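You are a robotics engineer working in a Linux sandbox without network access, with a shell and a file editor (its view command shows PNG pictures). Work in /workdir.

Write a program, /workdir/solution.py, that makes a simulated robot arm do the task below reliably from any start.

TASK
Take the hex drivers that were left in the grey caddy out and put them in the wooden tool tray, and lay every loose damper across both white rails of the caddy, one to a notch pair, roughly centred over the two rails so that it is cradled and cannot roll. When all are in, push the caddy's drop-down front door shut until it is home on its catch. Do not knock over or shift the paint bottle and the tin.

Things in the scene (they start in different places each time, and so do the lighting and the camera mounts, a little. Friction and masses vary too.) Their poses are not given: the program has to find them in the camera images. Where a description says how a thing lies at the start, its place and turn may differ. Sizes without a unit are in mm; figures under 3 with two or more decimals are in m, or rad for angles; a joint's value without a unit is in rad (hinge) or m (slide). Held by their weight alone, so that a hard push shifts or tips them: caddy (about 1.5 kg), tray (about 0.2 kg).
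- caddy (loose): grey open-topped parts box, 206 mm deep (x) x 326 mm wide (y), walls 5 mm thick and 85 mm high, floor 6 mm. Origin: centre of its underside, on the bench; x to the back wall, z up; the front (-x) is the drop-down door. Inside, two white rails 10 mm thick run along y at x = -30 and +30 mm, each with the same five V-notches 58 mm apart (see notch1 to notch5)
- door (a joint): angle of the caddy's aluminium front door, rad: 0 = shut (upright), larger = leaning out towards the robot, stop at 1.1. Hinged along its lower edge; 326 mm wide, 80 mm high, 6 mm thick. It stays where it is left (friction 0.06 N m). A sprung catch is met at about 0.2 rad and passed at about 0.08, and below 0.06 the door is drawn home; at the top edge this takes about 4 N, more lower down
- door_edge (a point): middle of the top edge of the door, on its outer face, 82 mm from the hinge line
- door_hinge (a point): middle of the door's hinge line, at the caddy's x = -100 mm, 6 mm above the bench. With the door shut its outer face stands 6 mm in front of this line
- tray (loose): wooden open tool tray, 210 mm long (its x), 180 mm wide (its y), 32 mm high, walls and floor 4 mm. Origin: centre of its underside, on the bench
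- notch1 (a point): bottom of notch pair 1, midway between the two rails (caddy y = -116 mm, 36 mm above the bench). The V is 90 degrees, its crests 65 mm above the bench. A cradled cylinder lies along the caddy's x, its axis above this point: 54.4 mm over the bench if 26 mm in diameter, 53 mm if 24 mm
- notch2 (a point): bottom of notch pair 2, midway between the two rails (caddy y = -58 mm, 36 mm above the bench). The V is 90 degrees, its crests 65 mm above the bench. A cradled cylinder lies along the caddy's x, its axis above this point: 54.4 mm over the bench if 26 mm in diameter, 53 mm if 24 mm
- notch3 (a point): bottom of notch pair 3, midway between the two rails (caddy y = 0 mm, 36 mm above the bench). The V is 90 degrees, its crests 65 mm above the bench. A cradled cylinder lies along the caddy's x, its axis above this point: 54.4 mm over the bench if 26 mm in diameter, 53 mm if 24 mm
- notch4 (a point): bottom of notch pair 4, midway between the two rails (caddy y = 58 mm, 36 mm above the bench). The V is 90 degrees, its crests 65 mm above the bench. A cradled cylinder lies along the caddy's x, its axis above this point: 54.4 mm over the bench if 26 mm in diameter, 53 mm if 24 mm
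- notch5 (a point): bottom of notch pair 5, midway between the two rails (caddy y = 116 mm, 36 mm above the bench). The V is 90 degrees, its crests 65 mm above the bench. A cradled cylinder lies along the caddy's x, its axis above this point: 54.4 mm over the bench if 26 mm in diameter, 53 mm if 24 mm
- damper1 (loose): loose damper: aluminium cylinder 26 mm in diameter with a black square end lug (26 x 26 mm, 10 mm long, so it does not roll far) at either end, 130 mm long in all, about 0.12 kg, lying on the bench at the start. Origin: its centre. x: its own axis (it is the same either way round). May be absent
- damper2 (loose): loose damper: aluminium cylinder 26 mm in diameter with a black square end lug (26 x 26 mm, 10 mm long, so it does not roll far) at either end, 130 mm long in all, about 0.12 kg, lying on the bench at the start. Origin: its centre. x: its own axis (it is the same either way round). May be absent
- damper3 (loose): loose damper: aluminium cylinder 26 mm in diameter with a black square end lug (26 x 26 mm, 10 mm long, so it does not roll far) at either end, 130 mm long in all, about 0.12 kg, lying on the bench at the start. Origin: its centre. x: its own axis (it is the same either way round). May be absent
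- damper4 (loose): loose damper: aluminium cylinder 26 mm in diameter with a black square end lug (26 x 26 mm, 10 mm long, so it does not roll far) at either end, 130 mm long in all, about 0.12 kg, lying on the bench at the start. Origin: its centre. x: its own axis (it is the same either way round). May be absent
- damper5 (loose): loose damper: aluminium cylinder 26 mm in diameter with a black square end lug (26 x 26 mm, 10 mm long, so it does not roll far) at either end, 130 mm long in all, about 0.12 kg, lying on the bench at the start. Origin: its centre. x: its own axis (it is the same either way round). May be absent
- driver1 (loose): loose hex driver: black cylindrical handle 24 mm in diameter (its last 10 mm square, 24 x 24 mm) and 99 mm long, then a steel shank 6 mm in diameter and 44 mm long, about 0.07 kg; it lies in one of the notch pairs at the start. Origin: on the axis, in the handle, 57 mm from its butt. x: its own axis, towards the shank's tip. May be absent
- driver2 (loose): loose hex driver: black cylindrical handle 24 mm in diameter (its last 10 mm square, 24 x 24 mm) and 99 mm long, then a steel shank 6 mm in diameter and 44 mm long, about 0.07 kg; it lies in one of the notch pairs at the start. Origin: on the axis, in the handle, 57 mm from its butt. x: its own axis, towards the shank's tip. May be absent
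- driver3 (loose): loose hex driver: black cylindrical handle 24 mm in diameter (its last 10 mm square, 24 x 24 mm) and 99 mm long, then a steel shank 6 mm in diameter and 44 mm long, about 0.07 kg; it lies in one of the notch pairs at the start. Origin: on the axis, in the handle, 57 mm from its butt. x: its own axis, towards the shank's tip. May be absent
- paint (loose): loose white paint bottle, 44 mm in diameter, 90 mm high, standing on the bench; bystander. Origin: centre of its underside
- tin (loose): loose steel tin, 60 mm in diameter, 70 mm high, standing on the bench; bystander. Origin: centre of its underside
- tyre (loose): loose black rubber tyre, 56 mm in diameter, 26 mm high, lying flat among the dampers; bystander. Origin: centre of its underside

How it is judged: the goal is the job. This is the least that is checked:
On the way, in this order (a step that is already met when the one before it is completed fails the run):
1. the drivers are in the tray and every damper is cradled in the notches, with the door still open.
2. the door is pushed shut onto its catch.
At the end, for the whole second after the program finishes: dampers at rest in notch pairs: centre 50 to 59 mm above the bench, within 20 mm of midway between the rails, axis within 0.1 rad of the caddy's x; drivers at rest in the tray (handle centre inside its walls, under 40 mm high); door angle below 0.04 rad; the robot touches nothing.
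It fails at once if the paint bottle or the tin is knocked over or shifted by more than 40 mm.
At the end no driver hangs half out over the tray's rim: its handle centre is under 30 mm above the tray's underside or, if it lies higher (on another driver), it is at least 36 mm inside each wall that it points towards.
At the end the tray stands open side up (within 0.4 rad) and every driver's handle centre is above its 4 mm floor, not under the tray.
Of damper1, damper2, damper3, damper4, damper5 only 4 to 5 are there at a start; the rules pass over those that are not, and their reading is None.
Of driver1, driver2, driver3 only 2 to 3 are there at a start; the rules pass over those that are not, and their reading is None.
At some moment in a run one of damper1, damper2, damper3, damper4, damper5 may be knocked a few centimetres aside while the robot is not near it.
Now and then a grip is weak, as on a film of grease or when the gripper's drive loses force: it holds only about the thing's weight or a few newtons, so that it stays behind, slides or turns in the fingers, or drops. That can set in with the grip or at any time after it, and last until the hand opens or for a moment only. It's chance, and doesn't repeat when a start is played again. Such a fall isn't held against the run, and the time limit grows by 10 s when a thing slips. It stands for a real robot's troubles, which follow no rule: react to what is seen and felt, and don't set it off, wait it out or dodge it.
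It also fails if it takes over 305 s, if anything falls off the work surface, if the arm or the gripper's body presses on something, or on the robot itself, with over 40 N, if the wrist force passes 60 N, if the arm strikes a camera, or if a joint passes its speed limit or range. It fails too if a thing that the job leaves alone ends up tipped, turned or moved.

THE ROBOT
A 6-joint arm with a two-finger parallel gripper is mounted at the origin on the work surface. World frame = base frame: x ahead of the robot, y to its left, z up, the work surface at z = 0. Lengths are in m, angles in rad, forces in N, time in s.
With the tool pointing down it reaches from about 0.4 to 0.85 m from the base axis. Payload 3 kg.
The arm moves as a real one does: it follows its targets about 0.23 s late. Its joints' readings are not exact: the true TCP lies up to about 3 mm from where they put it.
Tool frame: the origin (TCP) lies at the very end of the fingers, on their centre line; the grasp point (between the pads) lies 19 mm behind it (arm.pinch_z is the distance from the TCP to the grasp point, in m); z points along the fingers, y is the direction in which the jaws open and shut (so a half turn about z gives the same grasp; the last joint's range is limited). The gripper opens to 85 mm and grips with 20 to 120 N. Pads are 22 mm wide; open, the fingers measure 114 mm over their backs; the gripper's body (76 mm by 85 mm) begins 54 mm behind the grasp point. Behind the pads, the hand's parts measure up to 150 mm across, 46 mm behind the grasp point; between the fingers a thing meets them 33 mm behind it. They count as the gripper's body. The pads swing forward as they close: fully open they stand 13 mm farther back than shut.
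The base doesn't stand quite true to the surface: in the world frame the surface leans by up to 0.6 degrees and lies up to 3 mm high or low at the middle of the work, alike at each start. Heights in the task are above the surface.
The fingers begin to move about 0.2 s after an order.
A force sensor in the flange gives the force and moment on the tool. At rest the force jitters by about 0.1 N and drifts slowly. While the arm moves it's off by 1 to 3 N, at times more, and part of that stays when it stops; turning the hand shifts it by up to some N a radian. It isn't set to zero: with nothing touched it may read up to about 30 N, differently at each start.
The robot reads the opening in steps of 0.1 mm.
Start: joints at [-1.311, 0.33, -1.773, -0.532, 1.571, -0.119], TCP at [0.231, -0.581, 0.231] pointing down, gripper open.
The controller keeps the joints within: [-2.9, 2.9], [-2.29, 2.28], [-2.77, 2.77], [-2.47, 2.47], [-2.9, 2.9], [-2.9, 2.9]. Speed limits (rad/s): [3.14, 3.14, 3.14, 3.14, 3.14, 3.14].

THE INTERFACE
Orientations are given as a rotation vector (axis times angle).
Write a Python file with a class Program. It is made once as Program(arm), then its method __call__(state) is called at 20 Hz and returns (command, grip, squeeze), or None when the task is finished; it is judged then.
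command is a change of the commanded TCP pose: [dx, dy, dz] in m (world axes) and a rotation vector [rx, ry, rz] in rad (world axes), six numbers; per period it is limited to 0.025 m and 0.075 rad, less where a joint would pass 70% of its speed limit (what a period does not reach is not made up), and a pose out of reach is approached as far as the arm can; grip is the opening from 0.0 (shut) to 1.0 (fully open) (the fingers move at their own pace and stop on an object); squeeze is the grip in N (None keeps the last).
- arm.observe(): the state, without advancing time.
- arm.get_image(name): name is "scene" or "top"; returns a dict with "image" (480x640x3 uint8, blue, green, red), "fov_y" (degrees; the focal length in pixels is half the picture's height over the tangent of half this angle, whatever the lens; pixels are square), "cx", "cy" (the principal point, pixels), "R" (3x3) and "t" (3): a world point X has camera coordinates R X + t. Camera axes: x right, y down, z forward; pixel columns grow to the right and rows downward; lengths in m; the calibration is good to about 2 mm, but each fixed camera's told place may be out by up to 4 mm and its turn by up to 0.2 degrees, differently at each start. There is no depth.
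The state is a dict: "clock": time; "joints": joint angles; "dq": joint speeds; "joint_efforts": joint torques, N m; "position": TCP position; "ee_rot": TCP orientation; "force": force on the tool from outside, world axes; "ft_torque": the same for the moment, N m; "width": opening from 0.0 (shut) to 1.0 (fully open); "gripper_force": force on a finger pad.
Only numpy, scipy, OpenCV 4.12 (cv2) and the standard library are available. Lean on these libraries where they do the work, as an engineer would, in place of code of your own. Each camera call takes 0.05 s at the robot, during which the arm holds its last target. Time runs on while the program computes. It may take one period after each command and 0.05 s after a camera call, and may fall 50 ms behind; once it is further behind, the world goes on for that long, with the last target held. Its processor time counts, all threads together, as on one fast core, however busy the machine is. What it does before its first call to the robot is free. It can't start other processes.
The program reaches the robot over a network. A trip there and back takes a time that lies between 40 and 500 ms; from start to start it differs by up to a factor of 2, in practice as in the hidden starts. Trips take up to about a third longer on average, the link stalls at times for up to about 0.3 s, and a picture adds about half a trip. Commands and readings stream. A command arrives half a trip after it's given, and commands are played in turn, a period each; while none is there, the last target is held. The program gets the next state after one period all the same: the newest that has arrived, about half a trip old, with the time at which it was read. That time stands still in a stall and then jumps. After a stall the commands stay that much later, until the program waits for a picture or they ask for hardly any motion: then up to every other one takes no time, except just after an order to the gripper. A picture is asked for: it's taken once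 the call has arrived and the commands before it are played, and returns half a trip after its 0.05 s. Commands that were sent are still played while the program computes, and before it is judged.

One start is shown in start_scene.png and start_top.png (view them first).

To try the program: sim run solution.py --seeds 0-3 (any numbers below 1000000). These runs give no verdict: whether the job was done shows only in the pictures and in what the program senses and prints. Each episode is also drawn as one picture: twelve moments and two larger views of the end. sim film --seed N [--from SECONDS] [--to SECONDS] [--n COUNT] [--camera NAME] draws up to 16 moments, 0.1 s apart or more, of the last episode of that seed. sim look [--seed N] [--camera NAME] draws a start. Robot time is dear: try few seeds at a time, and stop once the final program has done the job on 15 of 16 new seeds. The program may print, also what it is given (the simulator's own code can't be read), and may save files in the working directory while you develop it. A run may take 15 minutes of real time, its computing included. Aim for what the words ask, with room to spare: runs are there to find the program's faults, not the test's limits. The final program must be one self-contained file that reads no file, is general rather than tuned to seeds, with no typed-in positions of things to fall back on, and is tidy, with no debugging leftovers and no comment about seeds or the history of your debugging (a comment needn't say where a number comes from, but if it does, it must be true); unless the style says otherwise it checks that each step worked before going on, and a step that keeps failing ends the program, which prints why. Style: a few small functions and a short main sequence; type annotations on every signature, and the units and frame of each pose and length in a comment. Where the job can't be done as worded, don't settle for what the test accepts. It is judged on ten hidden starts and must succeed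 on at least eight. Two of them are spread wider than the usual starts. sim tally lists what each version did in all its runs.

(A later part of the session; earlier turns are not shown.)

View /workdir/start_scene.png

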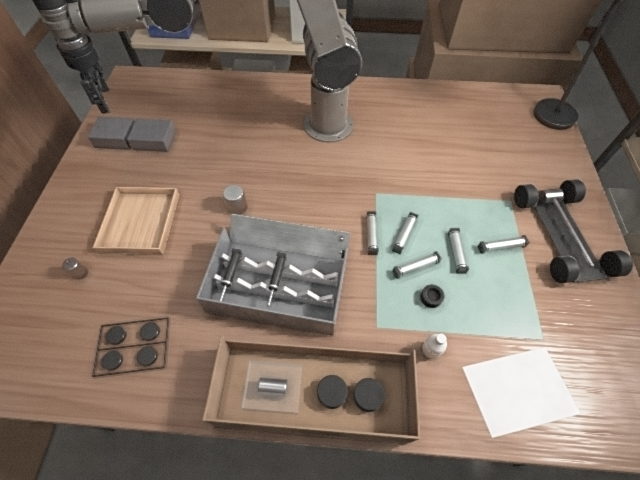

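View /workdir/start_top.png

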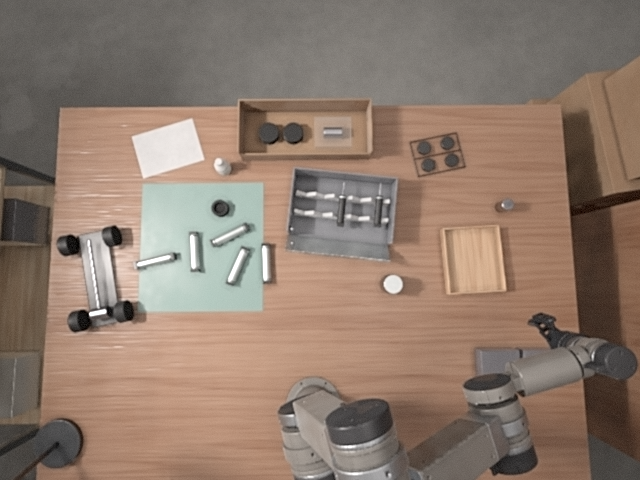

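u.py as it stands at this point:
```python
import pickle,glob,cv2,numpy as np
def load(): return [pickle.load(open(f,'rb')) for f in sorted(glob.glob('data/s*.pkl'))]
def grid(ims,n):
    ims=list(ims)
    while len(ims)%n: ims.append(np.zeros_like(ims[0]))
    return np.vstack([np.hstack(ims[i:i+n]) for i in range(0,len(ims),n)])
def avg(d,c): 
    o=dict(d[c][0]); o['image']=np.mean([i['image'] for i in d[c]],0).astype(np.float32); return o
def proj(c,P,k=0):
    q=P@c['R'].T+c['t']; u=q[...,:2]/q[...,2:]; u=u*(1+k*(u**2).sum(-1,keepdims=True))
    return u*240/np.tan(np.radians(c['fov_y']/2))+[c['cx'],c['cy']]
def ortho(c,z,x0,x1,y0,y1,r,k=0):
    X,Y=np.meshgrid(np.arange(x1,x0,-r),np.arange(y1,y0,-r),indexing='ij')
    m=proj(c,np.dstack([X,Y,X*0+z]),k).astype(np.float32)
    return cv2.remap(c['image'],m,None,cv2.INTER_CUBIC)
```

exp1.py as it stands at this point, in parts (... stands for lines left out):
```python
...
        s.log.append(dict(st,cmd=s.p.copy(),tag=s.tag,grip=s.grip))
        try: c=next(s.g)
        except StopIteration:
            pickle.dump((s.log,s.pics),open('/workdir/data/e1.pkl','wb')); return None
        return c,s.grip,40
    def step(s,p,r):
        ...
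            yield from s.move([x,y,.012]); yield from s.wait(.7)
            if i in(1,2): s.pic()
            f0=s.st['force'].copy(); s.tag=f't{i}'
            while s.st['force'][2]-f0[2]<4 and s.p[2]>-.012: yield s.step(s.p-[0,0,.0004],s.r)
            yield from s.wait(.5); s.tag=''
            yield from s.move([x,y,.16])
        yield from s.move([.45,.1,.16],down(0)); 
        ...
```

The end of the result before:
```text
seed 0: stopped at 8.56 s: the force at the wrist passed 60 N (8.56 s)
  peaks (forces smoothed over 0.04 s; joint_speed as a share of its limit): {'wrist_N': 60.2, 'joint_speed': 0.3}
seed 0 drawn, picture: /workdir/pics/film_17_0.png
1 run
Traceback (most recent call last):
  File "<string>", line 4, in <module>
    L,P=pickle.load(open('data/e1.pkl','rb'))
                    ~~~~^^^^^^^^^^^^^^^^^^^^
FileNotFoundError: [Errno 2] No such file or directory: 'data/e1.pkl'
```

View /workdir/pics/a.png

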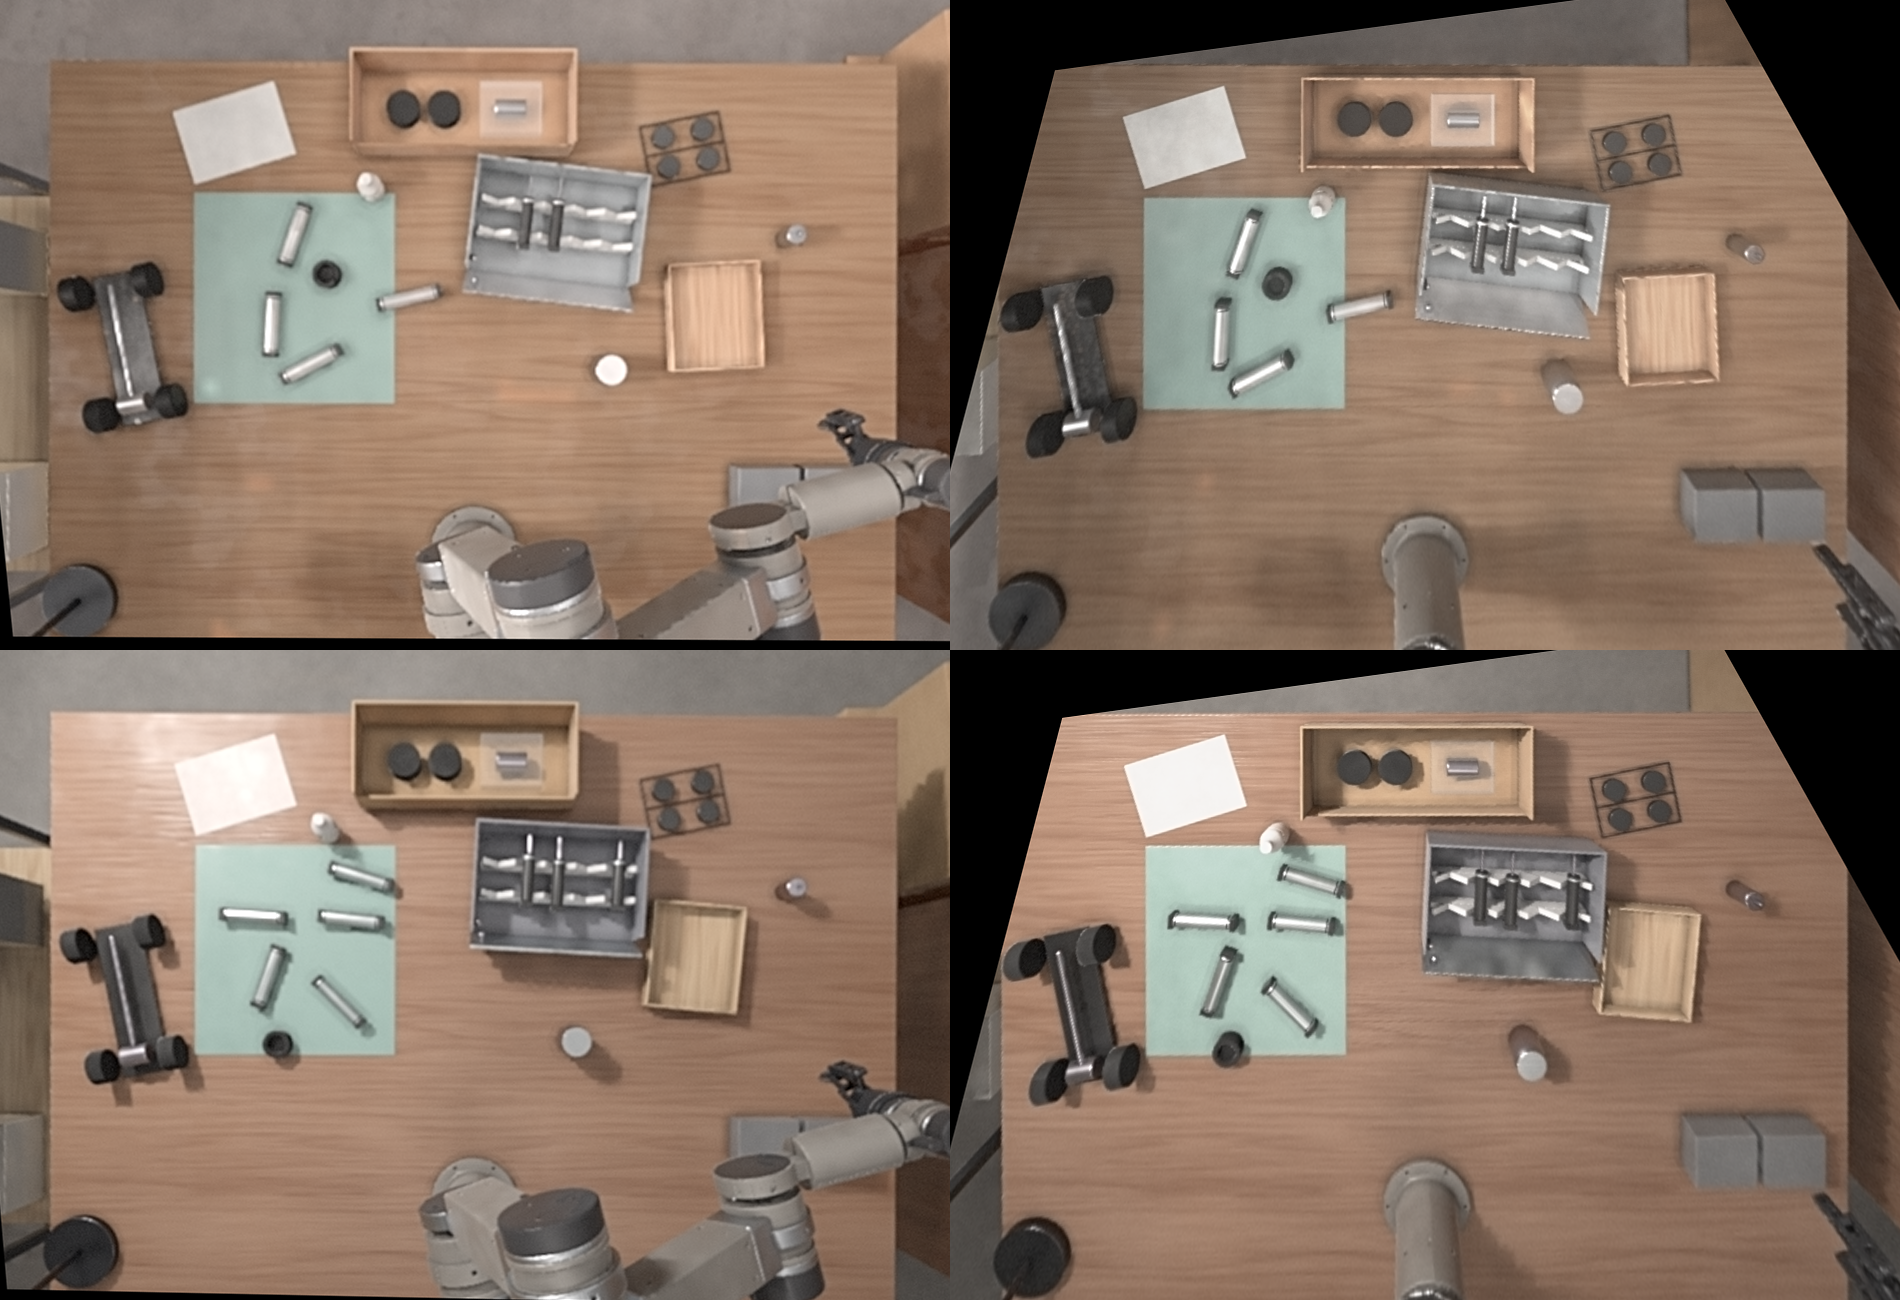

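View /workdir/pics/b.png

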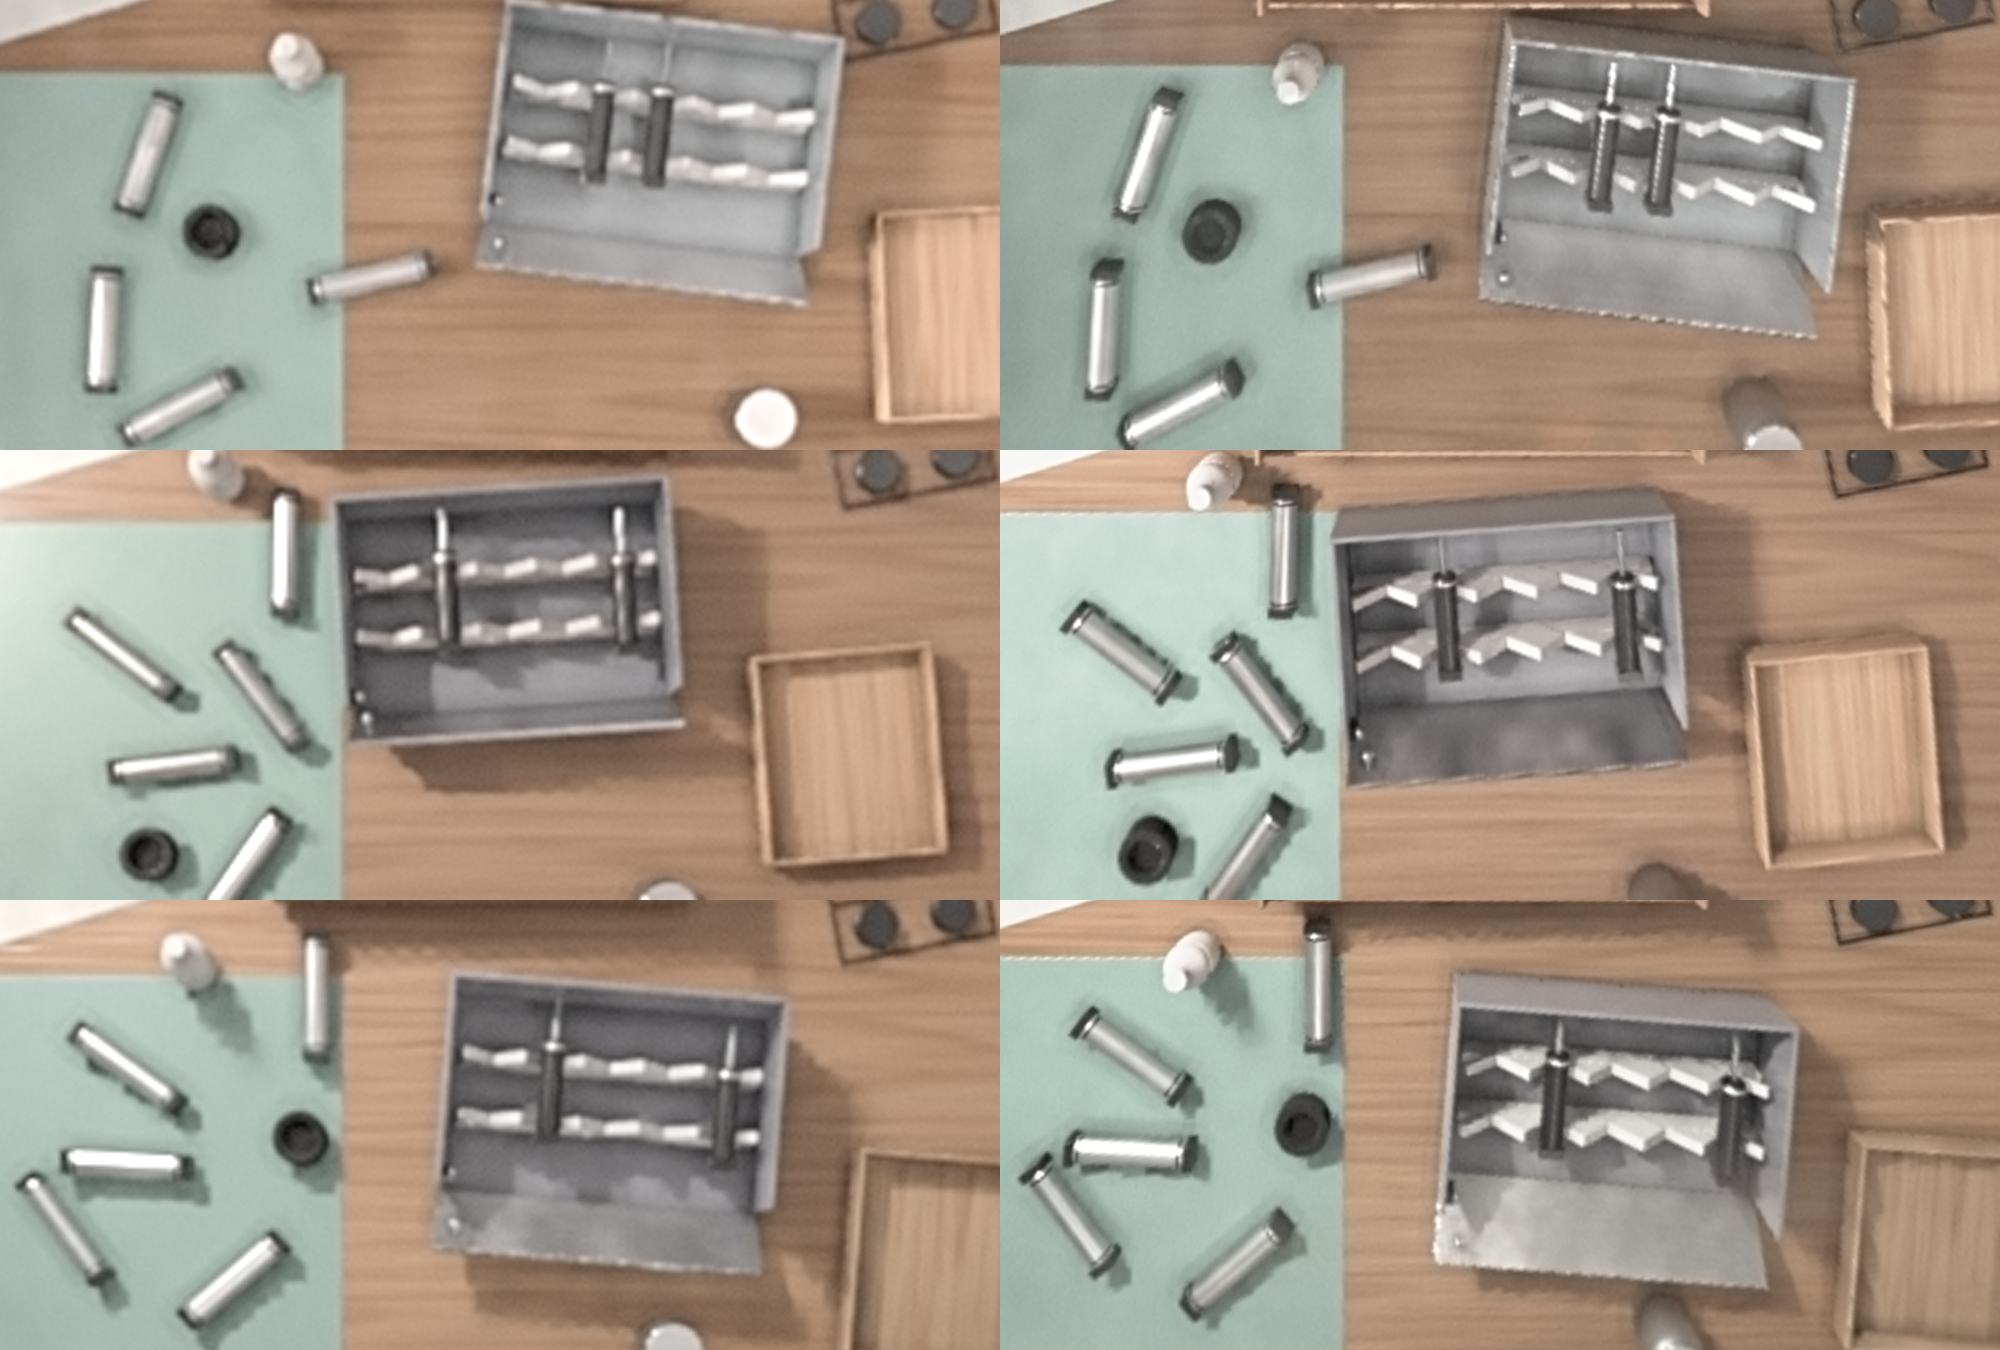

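```bash
cd /workdir; python3 - <<'E'
s=open('exp1.py').read()
s=s.replace("while s.st['force'][2]-f0[2]<4 and s.p[2]>-.012: yield s.step(s.p-[0,0,.0004],s.r)\n            yield from s.wait(.5); s.tag=''",
"while np.linalg.norm(s.st['force']-f0)<2.5 and s.p[2]>-.012: yield s.step(s.p-[0,0,.0002],s.r)\n            yield s.step(s.p+[0,0,.003],s.r)\n            yield from s.wait(.5); s.tag=''; pickle.dump((s.log,s.pics),open('/workdir/data/e1.pkl','wb'))")
s=s.replace("        try: c=","        if s.tag=='t0' : print(round(st['clock'],2),(s.p*1e3).round(1),(st['position']*1e3).round(1),st['force'].round(1))\n        try: c=").replace("y,.012]","y,.009]")
open('exp1.py','w').write(s)
E
sim run exp1.py --seeds 0 | tail -70; cat > an1.py <<'E'
from u import *
np.set_printoptions(precision=2,suppress=True,linewidth=200)
L,P=pickle.load(open('data/e1.pkl','rb'))
for t in range(1,5):
  l=[e for e in L if e['tag']==f't{t}']
  print(t)
  for e in l[-16:]: print(round(e['clock'],2),e['cmd']*1e3,e['position']*1e3,e['force']-l[0]['force'])
print()
for e in L[:120:3]: print(round(e['clock'],2),e['cmd']*1e3,e['position']*1e3,e['force']-L[0]['force'],e['grip'],round(e['width'],3),e['joints'])
for d in P: print(d['st']['width'],d['st']['position'])
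cv2.imwrite('pics/a.png',grid([d[c][0]['image'] for d in P[1:4] for c in ('top','scene')],2))
o=[]
for d in P[2:]:
  for c in ('top','scene'):
    a=avg(d,c); u=proj(a,d['st']['position']); im=cv2.resize(cv2.getRectSubPix(a['image'],(80,80),tuple(u)),None,fx=5,fy=5,interpolation=cv2.INTER_CUBIC); cv2.circle(im,(200,200),3,(0,0,255),-1); o.append(im.clip(0,255).astype('uint8'))
cv2.imwrite('pics/b.png',grid(o,4))
E
python3 an1.py
```

```text
    6.86 [ 620.  -500.     4.8] [ 619.8 -499.9    6.2] [ -1.9   6.  -13. ]
    6.92 [ 620.  -500.     4.6] [ 619.8 -499.9    5.9] [ -1.9   6.  -12.5]
    6.97 [ 620.  -500.     4.4] [ 619.7 -499.8    5.7] [ -2.    5.7 -12.6]
    7.02 [ 620.  -500.     4.2] [ 619.7 -499.8    5.4] [ -1.8   5.7 -13. ]
    7.08 [ 620. -500.    4.] [ 619.7 -499.8    5.1] [ -1.7   5.8 -12.7]
    7.12 [ 620.  -500.     3.8] [ 619.7 -499.8    4.9] [ -1.9   5.8 -12.4]
    7.17 [ 620.  -500.     3.6] [ 619.6 -499.8    4.7] [ -1.8   6.2 -12.6]
    7.22 [ 620.  -500.     3.4] [ 619.6 -499.7    4.4] [ -1.4   6.1 -12.7]
    7.26 [ 620.  -500.     3.2] [ 619.6 -499.7    4.3] [ -1.4   5.9 -13. ]
    7.32 [ 620. -500.    3.] [ 619.6 -499.7    4. ] [ -1.1   5.4 -12.9]
    7.38 [ 620.  -500.     2.8] [ 619.5 -499.6    3.7] [ -0.8   5.5 -12.8]
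    7.42 [ 620.  -500.     2.6] [ 619.5 -499.6    3.5] [ -1.4   5.4 -13.2]
    7.47 [ 620.  -500.     2.4] [ 619.5 -499.6    3.3] [ -0.9   5.  -13.1]
    7.53 [ 620.  -500.     2.2] [ 619.5 -499.6    3. ] [ -0.6   5.5 -12.8]
    7.57 [ 620. -500.    2.] [ 619.4 -499.5    2.8] [ -0.7   5.7 -12.7]
    7.62 [ 620.  -500.     1.8] [ 619.4 -499.5    2.5] [ -0.7   5.9 -13.3]
    7.67 [ 620.  -500.     1.6] [ 619.4 -499.5    2.3] [ -0.6   6.  -13.3]
    7.72 [ 620.  -500.     1.4] [ 619.4 -499.5    2.1] [ -0.4   6.  -13. ]
    7.77 [ 620.  -500.     1.2] [ 619.3 -499.4    1.8] [ -0.5   6.  -13. ]
    7.83 [ 620. -500.    1.] [ 619.3 -499.4    1.6] [ -0.8   5.8 -13. ]
    7.87 [ 620.  -500.     0.8] [ 619.3 -499.4    1.4] [ -0.6   5.8 -12.6]
    7.91 [ 6.2e+02 -5.0e+02  6.0e-01] [ 619.5 -499.6    1.4] [ -0.6   6.  -12.7]
    7.97 [ 6.2e+02 -5.0e+02  4.0e-01] [ 619.8 -499.9    1.7] [ -1.3   5.4 -12.8]
    8.03 [ 6.2e+02 -5.0e+02  2.0e-01] [ 619.9 -500.     1.6] [ -1.2   5.4 -12.8]
    8.06 [ 620. -500.    0.] [ 619.9 -500.     1.6] [ -0.9   5.7 -12.9]
    8.12 [ 6.2e+02 -5.0e+02 -2.0e-01] [ 620.  -500.1    1.3] [ -1.2   5.9 -12.7]
    8.17 [ 6.2e+02 -5.0e+02 -4.0e-01] [ 620.  -500.1    1.2] [ -1.3   5.8 -12.7]
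    8.22 [ 6.2e+02 -5.0e+02 -6.0e-01] [ 620.  -500.1    1. ] [ -1.4   5.6 -12.4]
    8.28 [ 620.  -500.    -0.8] [ 620.  -500.1    0.9] [ -1.3   5.7 -12.5]
    8.32 [ 620. -500.   -1.] [ 620.  -500.1    0.7] [ -1.6   4.9 -12.1]
    8.38 [ 620.  -500.    -1.2] [ 6.200e+02 -5.001e+02  5.000e-01] [ -1.5   5.2 -12.7]
    8.43 [ 620.  -500.    -1.4] [ 6.201e+02 -5.002e+02  3.000e-01] [ -1.6   5.3 -12.3]
    8.47 [ 620.  -500.    -1.6] [ 6.201e+02 -5.002e+02  1.000e-01] [ -1.4   5.3 -12.2]
    8.52 [ 620.  -500.    -1.8] [ 6.201e+02 -5.002e+02 -1.000e-01] [ -1.5   5.4 -12.5]
    8.57 [ 620. -500.   -2.] [ 6.201e+02 -5.002e+02 -3.000e-01] [ -1.5   5.5 -12.6]
    8.62 [ 620.  -500.    -2.2] [ 6.201e+02 -5.002e+02 -5.000e-01] [ -1.4   5.1 -12.8]
    8.68 [ 620.  -500.    -2.4] [ 620.1 -500.2   -0.7] [ -1.6   5.3 -12.7]
    8.72 [ 620.  -500.    -2.6] [ 620.1 -500.2   -0.9] [ -1.3   5.5 -12.5]
    8.78 [ 620.  -500.    -2.8] [ 620.1 -500.2   -1.1] [ -0.8   5.5 -12.8]
    8.82 [ 620. -500.   -3.] [ 620.1 -500.2   -1.3] [ -1.5   5.7 -12.8]
    8.87 [ 620.  -500.    -3.2] [ 620.1 -500.2   -1.4] [ -1.5   5.7 -12.7]
    8.92 [ 620.  -500.    -3.4] [ 620.1 -500.2   -1.6] [ -1.6   5.5 -12.5]
    8.97 [ 620.  -500.    -3.6] [ 620.1 -500.2   -1.9] [ -1.4   4.8 -12.5]
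    9.03 [ 620.  -500.    -3.8] [ 620.1 -500.2   -2.1] [ -1.9   5.  -12.5]
    9.07 [ 620. -500.   -4.] [ 620.1 -500.2   -2.2] [ -2.    4.8 -12.7]
    9.12 [ 620.  -500.    -4.2] [ 620.1 -500.2   -2.5] [ -1.9   5.3 -12.3]
    9.18 [ 620.  -500.    -4.4] [ 620.1 -500.2   -2.7] [ -1.7   5.3 -12.3]
    9.22 [ 620.  -500.    -4.6] [ 620.1 -500.2   -2.8] [ -1.8   4.9 -12.3]
    9.28 [ 620.  -500.    -4.8] [ 620.1 -500.2   -3. ] [ -1.7   5.5 -11.8]
    9.31 [ 620. -500.   -5.] [ 620.1 -500.2   -3.2] [ -1.6   5.  -12.2]
    9.37 [ 620.  -500.    -5.2] [ 620.1 -500.2   -3.4] [ -0.9   5.5 -12.6]
    9.42 [ 620.  -500.    -5.4] [ 620.1 -500.2   -3.6] [ -1.4   5.3 -12.7]
    9.45 [ 620.  -500.    -5.6] [ 620.1 -500.2   -3.8] [ -1.6   5.4 -12.7]
    9.51 [ 620.  -500.    -5.8] [ 620.1 -500.2   -4. ] [ -1.1   5.4 -13.1]
    9.56 [ 620. -500.   -6.] [ 620.1 -500.2   -4.2] [ -1.2   5.4 -12.7]
    9.62 [ 620.  -500.    -6.2] [ 620.1 -500.2   -4.4] [ -1.3   5.1 -12.6]
    9.67 [ 620.  -500.    -6.4] [ 620.1 -500.2   -4.5] [-3.7  6.1 -9.7]
    9.72 [ 620.  -500.    -3.4] [ 620.2 -500.3   -4.6] [-7.7  9.5 -5.3]
    9.77 [ 620.  -500.    -3.4] [ 620.2 -500.3   -4.6] [-8.8 12.2 -2.7]
    9.82 [ 620.  -500.    -3.4] [ 620.2 -500.4   -4.6] [-11.6  14.9   1.2]
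    9.87 [ 620.  -500.    -3.4] [ 620.2 -500.4   -4.6] [-11.6  14.8   0.6]
    9.93 [ 620.  -500.    -3.4] [ 620.2 -500.4   -4.6] [-11.2  14.8   0.8]
    9.96 [ 620.  -500.    -3.4] [ 620.2 -500.4   -4.6] [-11.4  14.7   1.1]
    10.01 [ 620.  -500.    -3.4] [ 620.2 -500.4   -4.6] [-11.6  14.7   1.1]
    10.07 [ 620.  -500.    -3.4] [ 620.2 -500.4   -4.6] [-11.6  14.6   1.1]
    10.11 [ 620.  -500.    -3.4] [ 620.2 -500.4   -4.6] [-11.8  14.9   1.1]
    10.16 [ 620.  -500.    -3.4] [ 620.2 -500.4   -4.6] [-11.5  14.9   1.1]
    10.22 [ 620.  -500.    -3.4] [ 620.2 -500.4   -4.6] [-11.6  14.7   1. ]
seed 0 drawn, picture: /workdir/pics/film_18_0.png
1 run
1
19.62 [390.    0.   -5.6] [390.05   0.06  -3.56] [0.74 0.39 0.78]
19.66 [390.    0.   -5.8] [390.05   0.06  -3.73] [0.12 0.8  0.89]
19.72 [390.   0.  -6.] [390.05   0.06  -3.96] [0.13 0.14 1.2 ]
19.76 [390.    0.   -6.2] [390.05   0.07  -4.13] [0.31 0.18 0.64]
19.81 [390.    0.   -6.4] [390.06   0.06  -4.29] [-2.17  0.45  6.67]
19.87 [390.    0.   -3.4] [390.11   0.05  -4.34] [-9.39  0.88 16.03]
19.92 [390.    0.   -3.4] [390.14   0.05  -4.37] [-14.52   1.74  23.93]
19.96 [390.    0.   -3.4] [390.17   0.04  -4.4 ] [-19.13   2.47  30.64]
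20.01 [390.    0.   -3.4] [390.2    0.02  -4.43] [-24.61   3.18  38.04]
20.06 [390.    0.   -3.4] [390.23   0.02  -4.44] [-27.59   3.5   39.87]
20.11 [390.    0.   -3.4] [390.24   0.02  -4.44] [-27.59   3.53  39.98]
20.16 [390.    0.   -3.4] [390.23   0.03  -4.44] [-27.6    3.84  39.89]
20.22 [390.    0.   -3.4] [390.23   0.02  -4.42] [-28.3    3.62  36.33]
20.26 [390.    0.   -3.4] [390.43   0.    -4.26] [-2.97  1.18  2.68]
20.31 [390.    0.   -3.4] [390.42  -0.    -4.23] [-0.13  0.01  0.37]
20.36 [390.    0.   -3.4] [390.31   0.01  -4.24] [ 0.39 -0.41  0.83]
2
25.78 [680.   75.    5.4] [679.64  74.76   7.14] [ 0.42 -0.09  0.46]
25.78 [680.   75.    5.2] [679.64  74.76   7.14] [ 0.42 -0.09  0.46]
25.78 [680.  75.   5.] [679.64  74.76   7.14] [ 0.42 -0.09  0.46]
26.01 [680.   75.    4.8] [679.49  74.76   6.22] [ 0.34 -0.51  0.42]
26.07 [680.   75.    4.6] [679.47  74.76   6.09] [ 0.47 -0.42  0.71]
26.12 [680.   75.    7.6] [679.46  74.76   6.02] [ 0.43 -0.47  0.44]
26.17 [680.   75.    7.6] [679.45  74.76   5.92] [ 0.32 -0.46  0.29]
26.22 [680.   75.    7.6] [679.42  74.77   5.78] [ 0.1  -0.52 -0.31]
26.27 [680.   75.    7.6] [679.39  74.77   5.61] [ 0.21 -0.71 -0.33]
26.32 [680.   75.    7.6] [679.37  74.76   5.44] [ 0.09 -0.78 -0.47]
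26.37 [680.   75.    7.6] [679.33  74.76   5.22] [ 0.11 -0.97 -0.52]
26.42 [680.   75.    7.6] [679.33  74.77   5.19] [ 0.1  -0.82 -0.28]
26.47 [680.   75.    7.6] [679.32  74.76   5.18] [ 0.26 -0.89 -0.35]
26.51 [680.   75.    7.6] [679.32  74.76   5.17] [-0.08 -0.91 -0.37]
26.57 [680.   75.    7.6] [679.32  74.76   5.17] [-0.24 -0.93 -0.42]
26.61 [680.   75.    7.6] [679.32  74.76   5.18] [ 0.05 -1.13 -0.44]
3
33.65 [680.  480.   -1.8] [679.91 479.81   0.51] [-0.08  0.52 -0.19]
33.71 [680. 480.  -2.] [679.94 479.81   0.3 ] [-0.02  0.26 -0.13]
33.77 [680.  480.   -2.2] [679.94 479.82   0.08] [ 0.03  0.43 -0.29]
33.8 [680.  480.   -2.4] [679.97 479.85   0.02] [-1.36 -0.45  1.8 ]
33.85 [680.  480.   -2.6] [680.05 479.85   0.  ] [-7.63 -1.88  6.86]
33.92 [680.  480.    0.4] [680.1  479.9   -0.03] [-10.58  -4.46  10.72]
33.97 [680.  480.    0.4] [680.15 479.94  -0.05] [-14.06  -6.23  12.91]
34.02 [680.  480.    0.4] [680.22 479.96  -0.05] [-12.63  -5.35  13.04]
34.06 [680.  480.    0.4] [680.27 480.    -0.08] [-17.19  -8.33  17.39]
34.12 [680.  480.    0.4] [680.32 480.03  -0.09] [-20.33 -10.11  21.03]
34.17 [680.  480.    0.4] [680.38 480.07  -0.1 ] [-20.84 -10.8   20.64]
34.22 [680.  480.    0.4] [680.39 480.07  -0.09] [-21.34 -10.52  20.86]
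34.27 [680.  480.    0.4] [680.37 480.07  -0.11] [-20.87 -10.44  21.01]
34.31 [680.  480.    0.4] [680.39 480.07  -0.09] [-21.15 -10.45  21.04]
34.35 [680.  480.    0.4] [680.38 480.06  -0.11] [-20.69 -10.63  20.88]
34.39 [680.  480.    0.4] [680.38 480.07  -0.1 ] [-21.   -10.61  20.99]
4
40.91 [420.  500.   -2.4] [419.55 500.16  -0.33] [-0.52  0.68  0.36]
40.96 [420.  500.   -2.6] [419.54 500.16  -0.53] [-0.31  0.55  0.64]
41.02 [420.  500.   -2.8] [419.55 500.16  -0.76] [-0.26  0.36  0.55]
41.07 [420. 500.  -3.] [419.54 500.15  -0.96] [-0.18  0.56  0.43]
41.12 [420.  500.   -3.2] [419.58 500.21  -1.05] [-4.67 -2.99  7.36]
41.15 [420.  500.   -0.2] [419.61 500.23  -1.07] [-7.09 -5.58 11.23]
41.2 [420.  500.   -0.2] [419.62 500.27  -1.1 ] [-9.77 -9.17 15.66]
41.25 [420.  500.   -0.2] [419.64 500.32  -1.13] [-12.68 -12.92  20.43]
41.32 [420.  500.   -0.2] [419.67 500.39  -1.16] [-16.17 -17.34  27.04]
41.36 [420.  500.   -0.2] [419.69 500.39  -1.16] [-17.76 -18.34  27.26]
41.42 [420.  500.   -0.2] [419.68 500.39  -1.16] [-17.56 -18.45  27.48]
41.45 [420.  500.   -0.2] [419.68 500.4   -1.16] [-17.48 -18.57  27.71]
41.52 [420.  500.   -0.2] [419.68 500.4   -1.15] [-17.49 -18.27  27.36]
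41.57 [420.  500.   -0.2] [419.68 500.4   -1.17] [-17.36 -18.49  27.5 ]
41.62 [420.  500.   -0.2] [419.69 500.4   -1.16] [-17.57 -18.34  27.31]
41.66 [420.  500.   -0.2] [419.68 500.4   -1.17] [-17.38 -17.96  27.35]

0.0 [ 231.1  -580.45  230.74] [ 231.1  -580.45  230.74] [0. 0. 0.] 1.0 1.0 [-1.31  0.33 -1.77 -0.53  1.57 -0.12]
0.72 [ 237.11 -570.7   228.87] [ 231.1  -580.45  230.74] [-0.01  0.03  0.03] 1.0 1.0 [-1.31  0.33 -1.77 -0.53  1.57 -0.12]
0.88 [ 252.46 -545.79  224.1 ] [ 231.04 -579.07  230.54] [-1.71 -1.2   0.03] 1.0 1.0 [-1.31  0.33 -1.78 -0.53  1.57 -0.12]
1.03 [ 273.16 -512.22  217.67] [ 238.39 -567.29  228.33] [-1.13 -0.14  0.64] 1.0 1.0 [-1.29  0.31 -1.81 -0.55  1.57 -0.15]
1.18 [ 295.19 -476.48  210.82] [ 253.55 -543.97  223.99] [-1.14 -0.39 -0.27] 1.0 1.0 [-1.26  0.28 -1.87 -0.58  1.57 -0.2 ]
1.33 [ 314.55 -445.07  204.8 ] [ 273.36 -512.92  218.09] [-2.91  0.05 -0.51] 1.0 1.0 [-1.21  0.24 -1.94 -0.61  1.57 -0.27]
1.49 [ 327.23 -424.49  200.86] [ 295.34 -477.78  211.38] [-1.74  0.53 -0.17] 1.0 1.0 [-1.15  0.21 -2.02 -0.65  1.57 -0.34]
1.63 [ 330. -420.  200.] [ 312.35 -450.1   206.13] [-2.46 -0.28  0.55] 1.0 1.0 [-1.1   0.18 -2.07 -0.68  1.57 -0.39]
1.79 [ 330. -420.  200.] [ 324.17 -430.27  202.41] [-3.38  0.53 -0.78] 1.0 1.0 [-1.06  0.17 -2.1  -0.7   1.57 -0.43]
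1.93 [ 330. -420.  200.] [ 328.17 -423.4   201.15] [-2.78  0.03 -0.14] 1.0 1.0 [-1.05  0.16 -2.11 -0.71  1.57 -0.44]
2.09 [ 330. -420.  200.] [ 329.46 -421.12  200.71] [-3.66 -0.34 -1.1 ] 1.0 1.0 [-1.05  0.16 -2.12 -0.71  1.57 -0.44]
2.83 [ 330.89 -420.24  199.88] [ 329.94 -420.29  200.56] [-3.81 -0.27 -1.04] 0 1.0 [-1.04  0.16 -2.12 -0.71  1.57 -0.44]
2.97 [ 343.24 -423.65  198.17] [ 330.03 -420.22  200.56] [-3.77 -0.09 -0.45] 0 1.0 [-1.04  0.16 -2.12 -0.71  1.57 -0.44]
3.12 [ 367.68 -430.4   194.8 ] [ 333.3  -419.32  200.05] [-4.29 -0.18 -1.21] 0 0.871 [-1.04  0.17 -2.12 -0.71  1.57 -0.45]
3.26 [ 401.06 -439.6   190.2 ] [ 346.16 -424.08  199.28] [-4.01  0.69 -0.19] 0 0.648 [-1.02  0.2  -2.08 -0.71  1.57 -0.46]
3.42 [ 440.22 -450.41  184.8 ] [ 373.74 -433.41  197.39] [-4.92 -0.55  0.13] 0 0.346 [-0.99  0.26 -2.01 -0.71  1.57 -0.48]
3.57 [ 482.01 -461.93  179.03] [ 404.59 -442.37  193.6 ] [-5.   -1.33 -0.18] 0 0.084 [-0.95  0.33 -1.93 -0.7   1.57 -0.51]
3.72 [ 523.28 -473.32  173.34] [ 442.73 -453.24  188.67] [-5.36 -0.95 -1.05] 0 0.0 [-0.91  0.42 -1.82 -0.67  1.57 -0.55]
3.88 [ 560.86 -483.69  168.16] [ 485.84 -465.29  182.92] [-4.39 -0.45 -0.14] 0 0.0 [-0.87  0.51 -1.68 -0.63  1.57 -0.6 ]
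4.02 [ 591.61 -492.17  163.92] [ 523.88 -475.73  177.73] [-5.93  0.3   0.13] 0 0.0 [-0.84  0.6  -1.54 -0.59  1.57 -0.64]
4.16 [ 612.38 -497.9   161.05] [ 558.55 -485.05  172.83] [-5.28 -3.11 -0.69] 0 0.0 [-0.82  0.69 -1.41 -0.54  1.57 -0.69]
4.33 [ 620. -500.  160.] [ 591.11 -493.51  168.02] [-6.67 -1.84 -0.52] 0 0.0 [-0.79  0.77 -1.27 -0.48  1.57 -0.73]
4.47 [ 620.   -500.    146.06] [ 609.67 -498.13  165.12] [-5.3  -1.36 -0.63] 0 0.0 [-0.78  0.82 -1.19 -0.45  1.57 -0.76]
4.62 [ 620.   -500.    112.22] [ 617.41 -499.9   159.93] [-5.43 -2.77  1.19] 0 0.0 [-0.77  0.85 -1.15 -0.43  1.57 -0.77]
4.78 [ 620.   -500.     70.42] [ 619.84 -500.8   141.78] [-6.27 -2.9   0.81] 0 0.0 [-0.77  0.88 -1.15 -0.46  1.57 -0.77]
4.92 [ 620.   -500.     32.59] [ 622.08 -502.6   112.22] [-5.48 -1.51  0.42] 0 0.0 [-0.77  0.93 -1.16 -0.53  1.57 -0.77]
5.08 [ 620.  -500.    10.7] [ 622.4  -502.82   73.81] [-5.9  -3.27 -0.7 ] 0 0.0 [-0.77  0.99 -1.18 -0.6   1.57 -0.77]
5.22 [ 620. -500.    9.] [ 622.19 -502.61   39.92] [-4.63 -2.68 -0.42] 0 0.0 [-0.77  1.05 -1.18 -0.66  1.57 -0.77]
5.37 [ 620. -500.    9.] [ 621.57 -502.01   21.16] [-5.82 -2.04  0.52] 0 0.0 [-0.77  1.08 -1.18 -0.69  1.57 -0.77]
5.52 [ 620. -500.    9.] [ 620.64 -501.1    13.29] [-5.83 -2.83 -0.  ] 0 0.0 [-0.77  1.09 -1.18 -0.7   1.57 -0.77]
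5.67 [ 620. -500.    9.] [ 620.49 -500.57   10.93] [-5.32 -2.41  0.16] 0 0.0 [-0.77  1.09 -1.18 -0.71  1.57 -0.77]
5.83 [ 620. -500.    9.] [ 620.29 -500.37   10.12] [-5.65 -2.15 -0.18] 0 0.0 [-0.77  1.1  -1.18 -0.71  1.57 -0.77]
5.97 [ 620.  -500.     8.4] [ 620.19 -500.27    9.8 ] [-5.42 -2.26  0.18] 0 0.0 [-0.77  1.1  -1.18 -0.71  1.57 -0.77]
6.12 [ 620.  -500.     7.8] [ 620.14 -500.23    9.5 ] [-5.47 -1.88 -0.47] 0 0.0 [-0.77  1.1  -1.18 -0.71  1.57 -0.77]
6.27 [ 620.  -500.     7.2] [ 620.09 -500.17    8.93] [-5.41 -2.5  -0.5 ] 0 0.0 [-0.77  1.1  -1.18 -0.71  1.57 -0.77]
6.42 [ 620.  -500.     6.6] [ 620.02 -500.1     8.26] [-5.51 -2.05 -0.14] 0 0.0 [-0.77  1.1  -1.18 -0.71  1.57 -0.77]
6.58 [ 620. -500.    6.] [ 619.94 -500.03    7.51] [-5.72 -2.03  0.07] 0 0.0 [-0.77  1.1  -1.18 -0.71  1.57 -0.77]
6.72 [ 620.  -500.     5.4] [ 619.87 -499.96    6.81] [-5.23 -1.73  0.14] 0 0.0 [-0.77  1.1  -1.18 -0.71  1.57 -0.77]
6.86 [ 620.  -500.     4.8] [ 619.81 -499.89    6.17] [-6.23 -1.66 -0.17] 0 0.0 [-0.77  1.1  -1.18 -0.71  1.57 -0.77]
7.02 [ 620.  -500.     4.2] [ 619.72 -499.82    5.41] [-6.11 -1.94 -0.19] 0 0.0 [-0.77  1.1  -1.18 -0.71  1.57 -0.77]
0.9998126463700234 [ 0.23 -0.58  0.23]
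0.9998126463700234 [ 0.33 -0.42  0.2 ]
0.0 [ 0.39 -0.    0.01]
0.0 [0.68 0.08 0.01]
0.29957845433255265 [0.45 0.1  0.16]
0.5005152224824355 [0.45 0.1  0.16]
0.9998126463700234 [0.45 0.1  0.16]
0.5005152224824355 [0.48 0.11 0.15]
0.0 [0.48 0.11 0.15]
```

View /workdir/pics/a.png

View /workdir/pics/b.png

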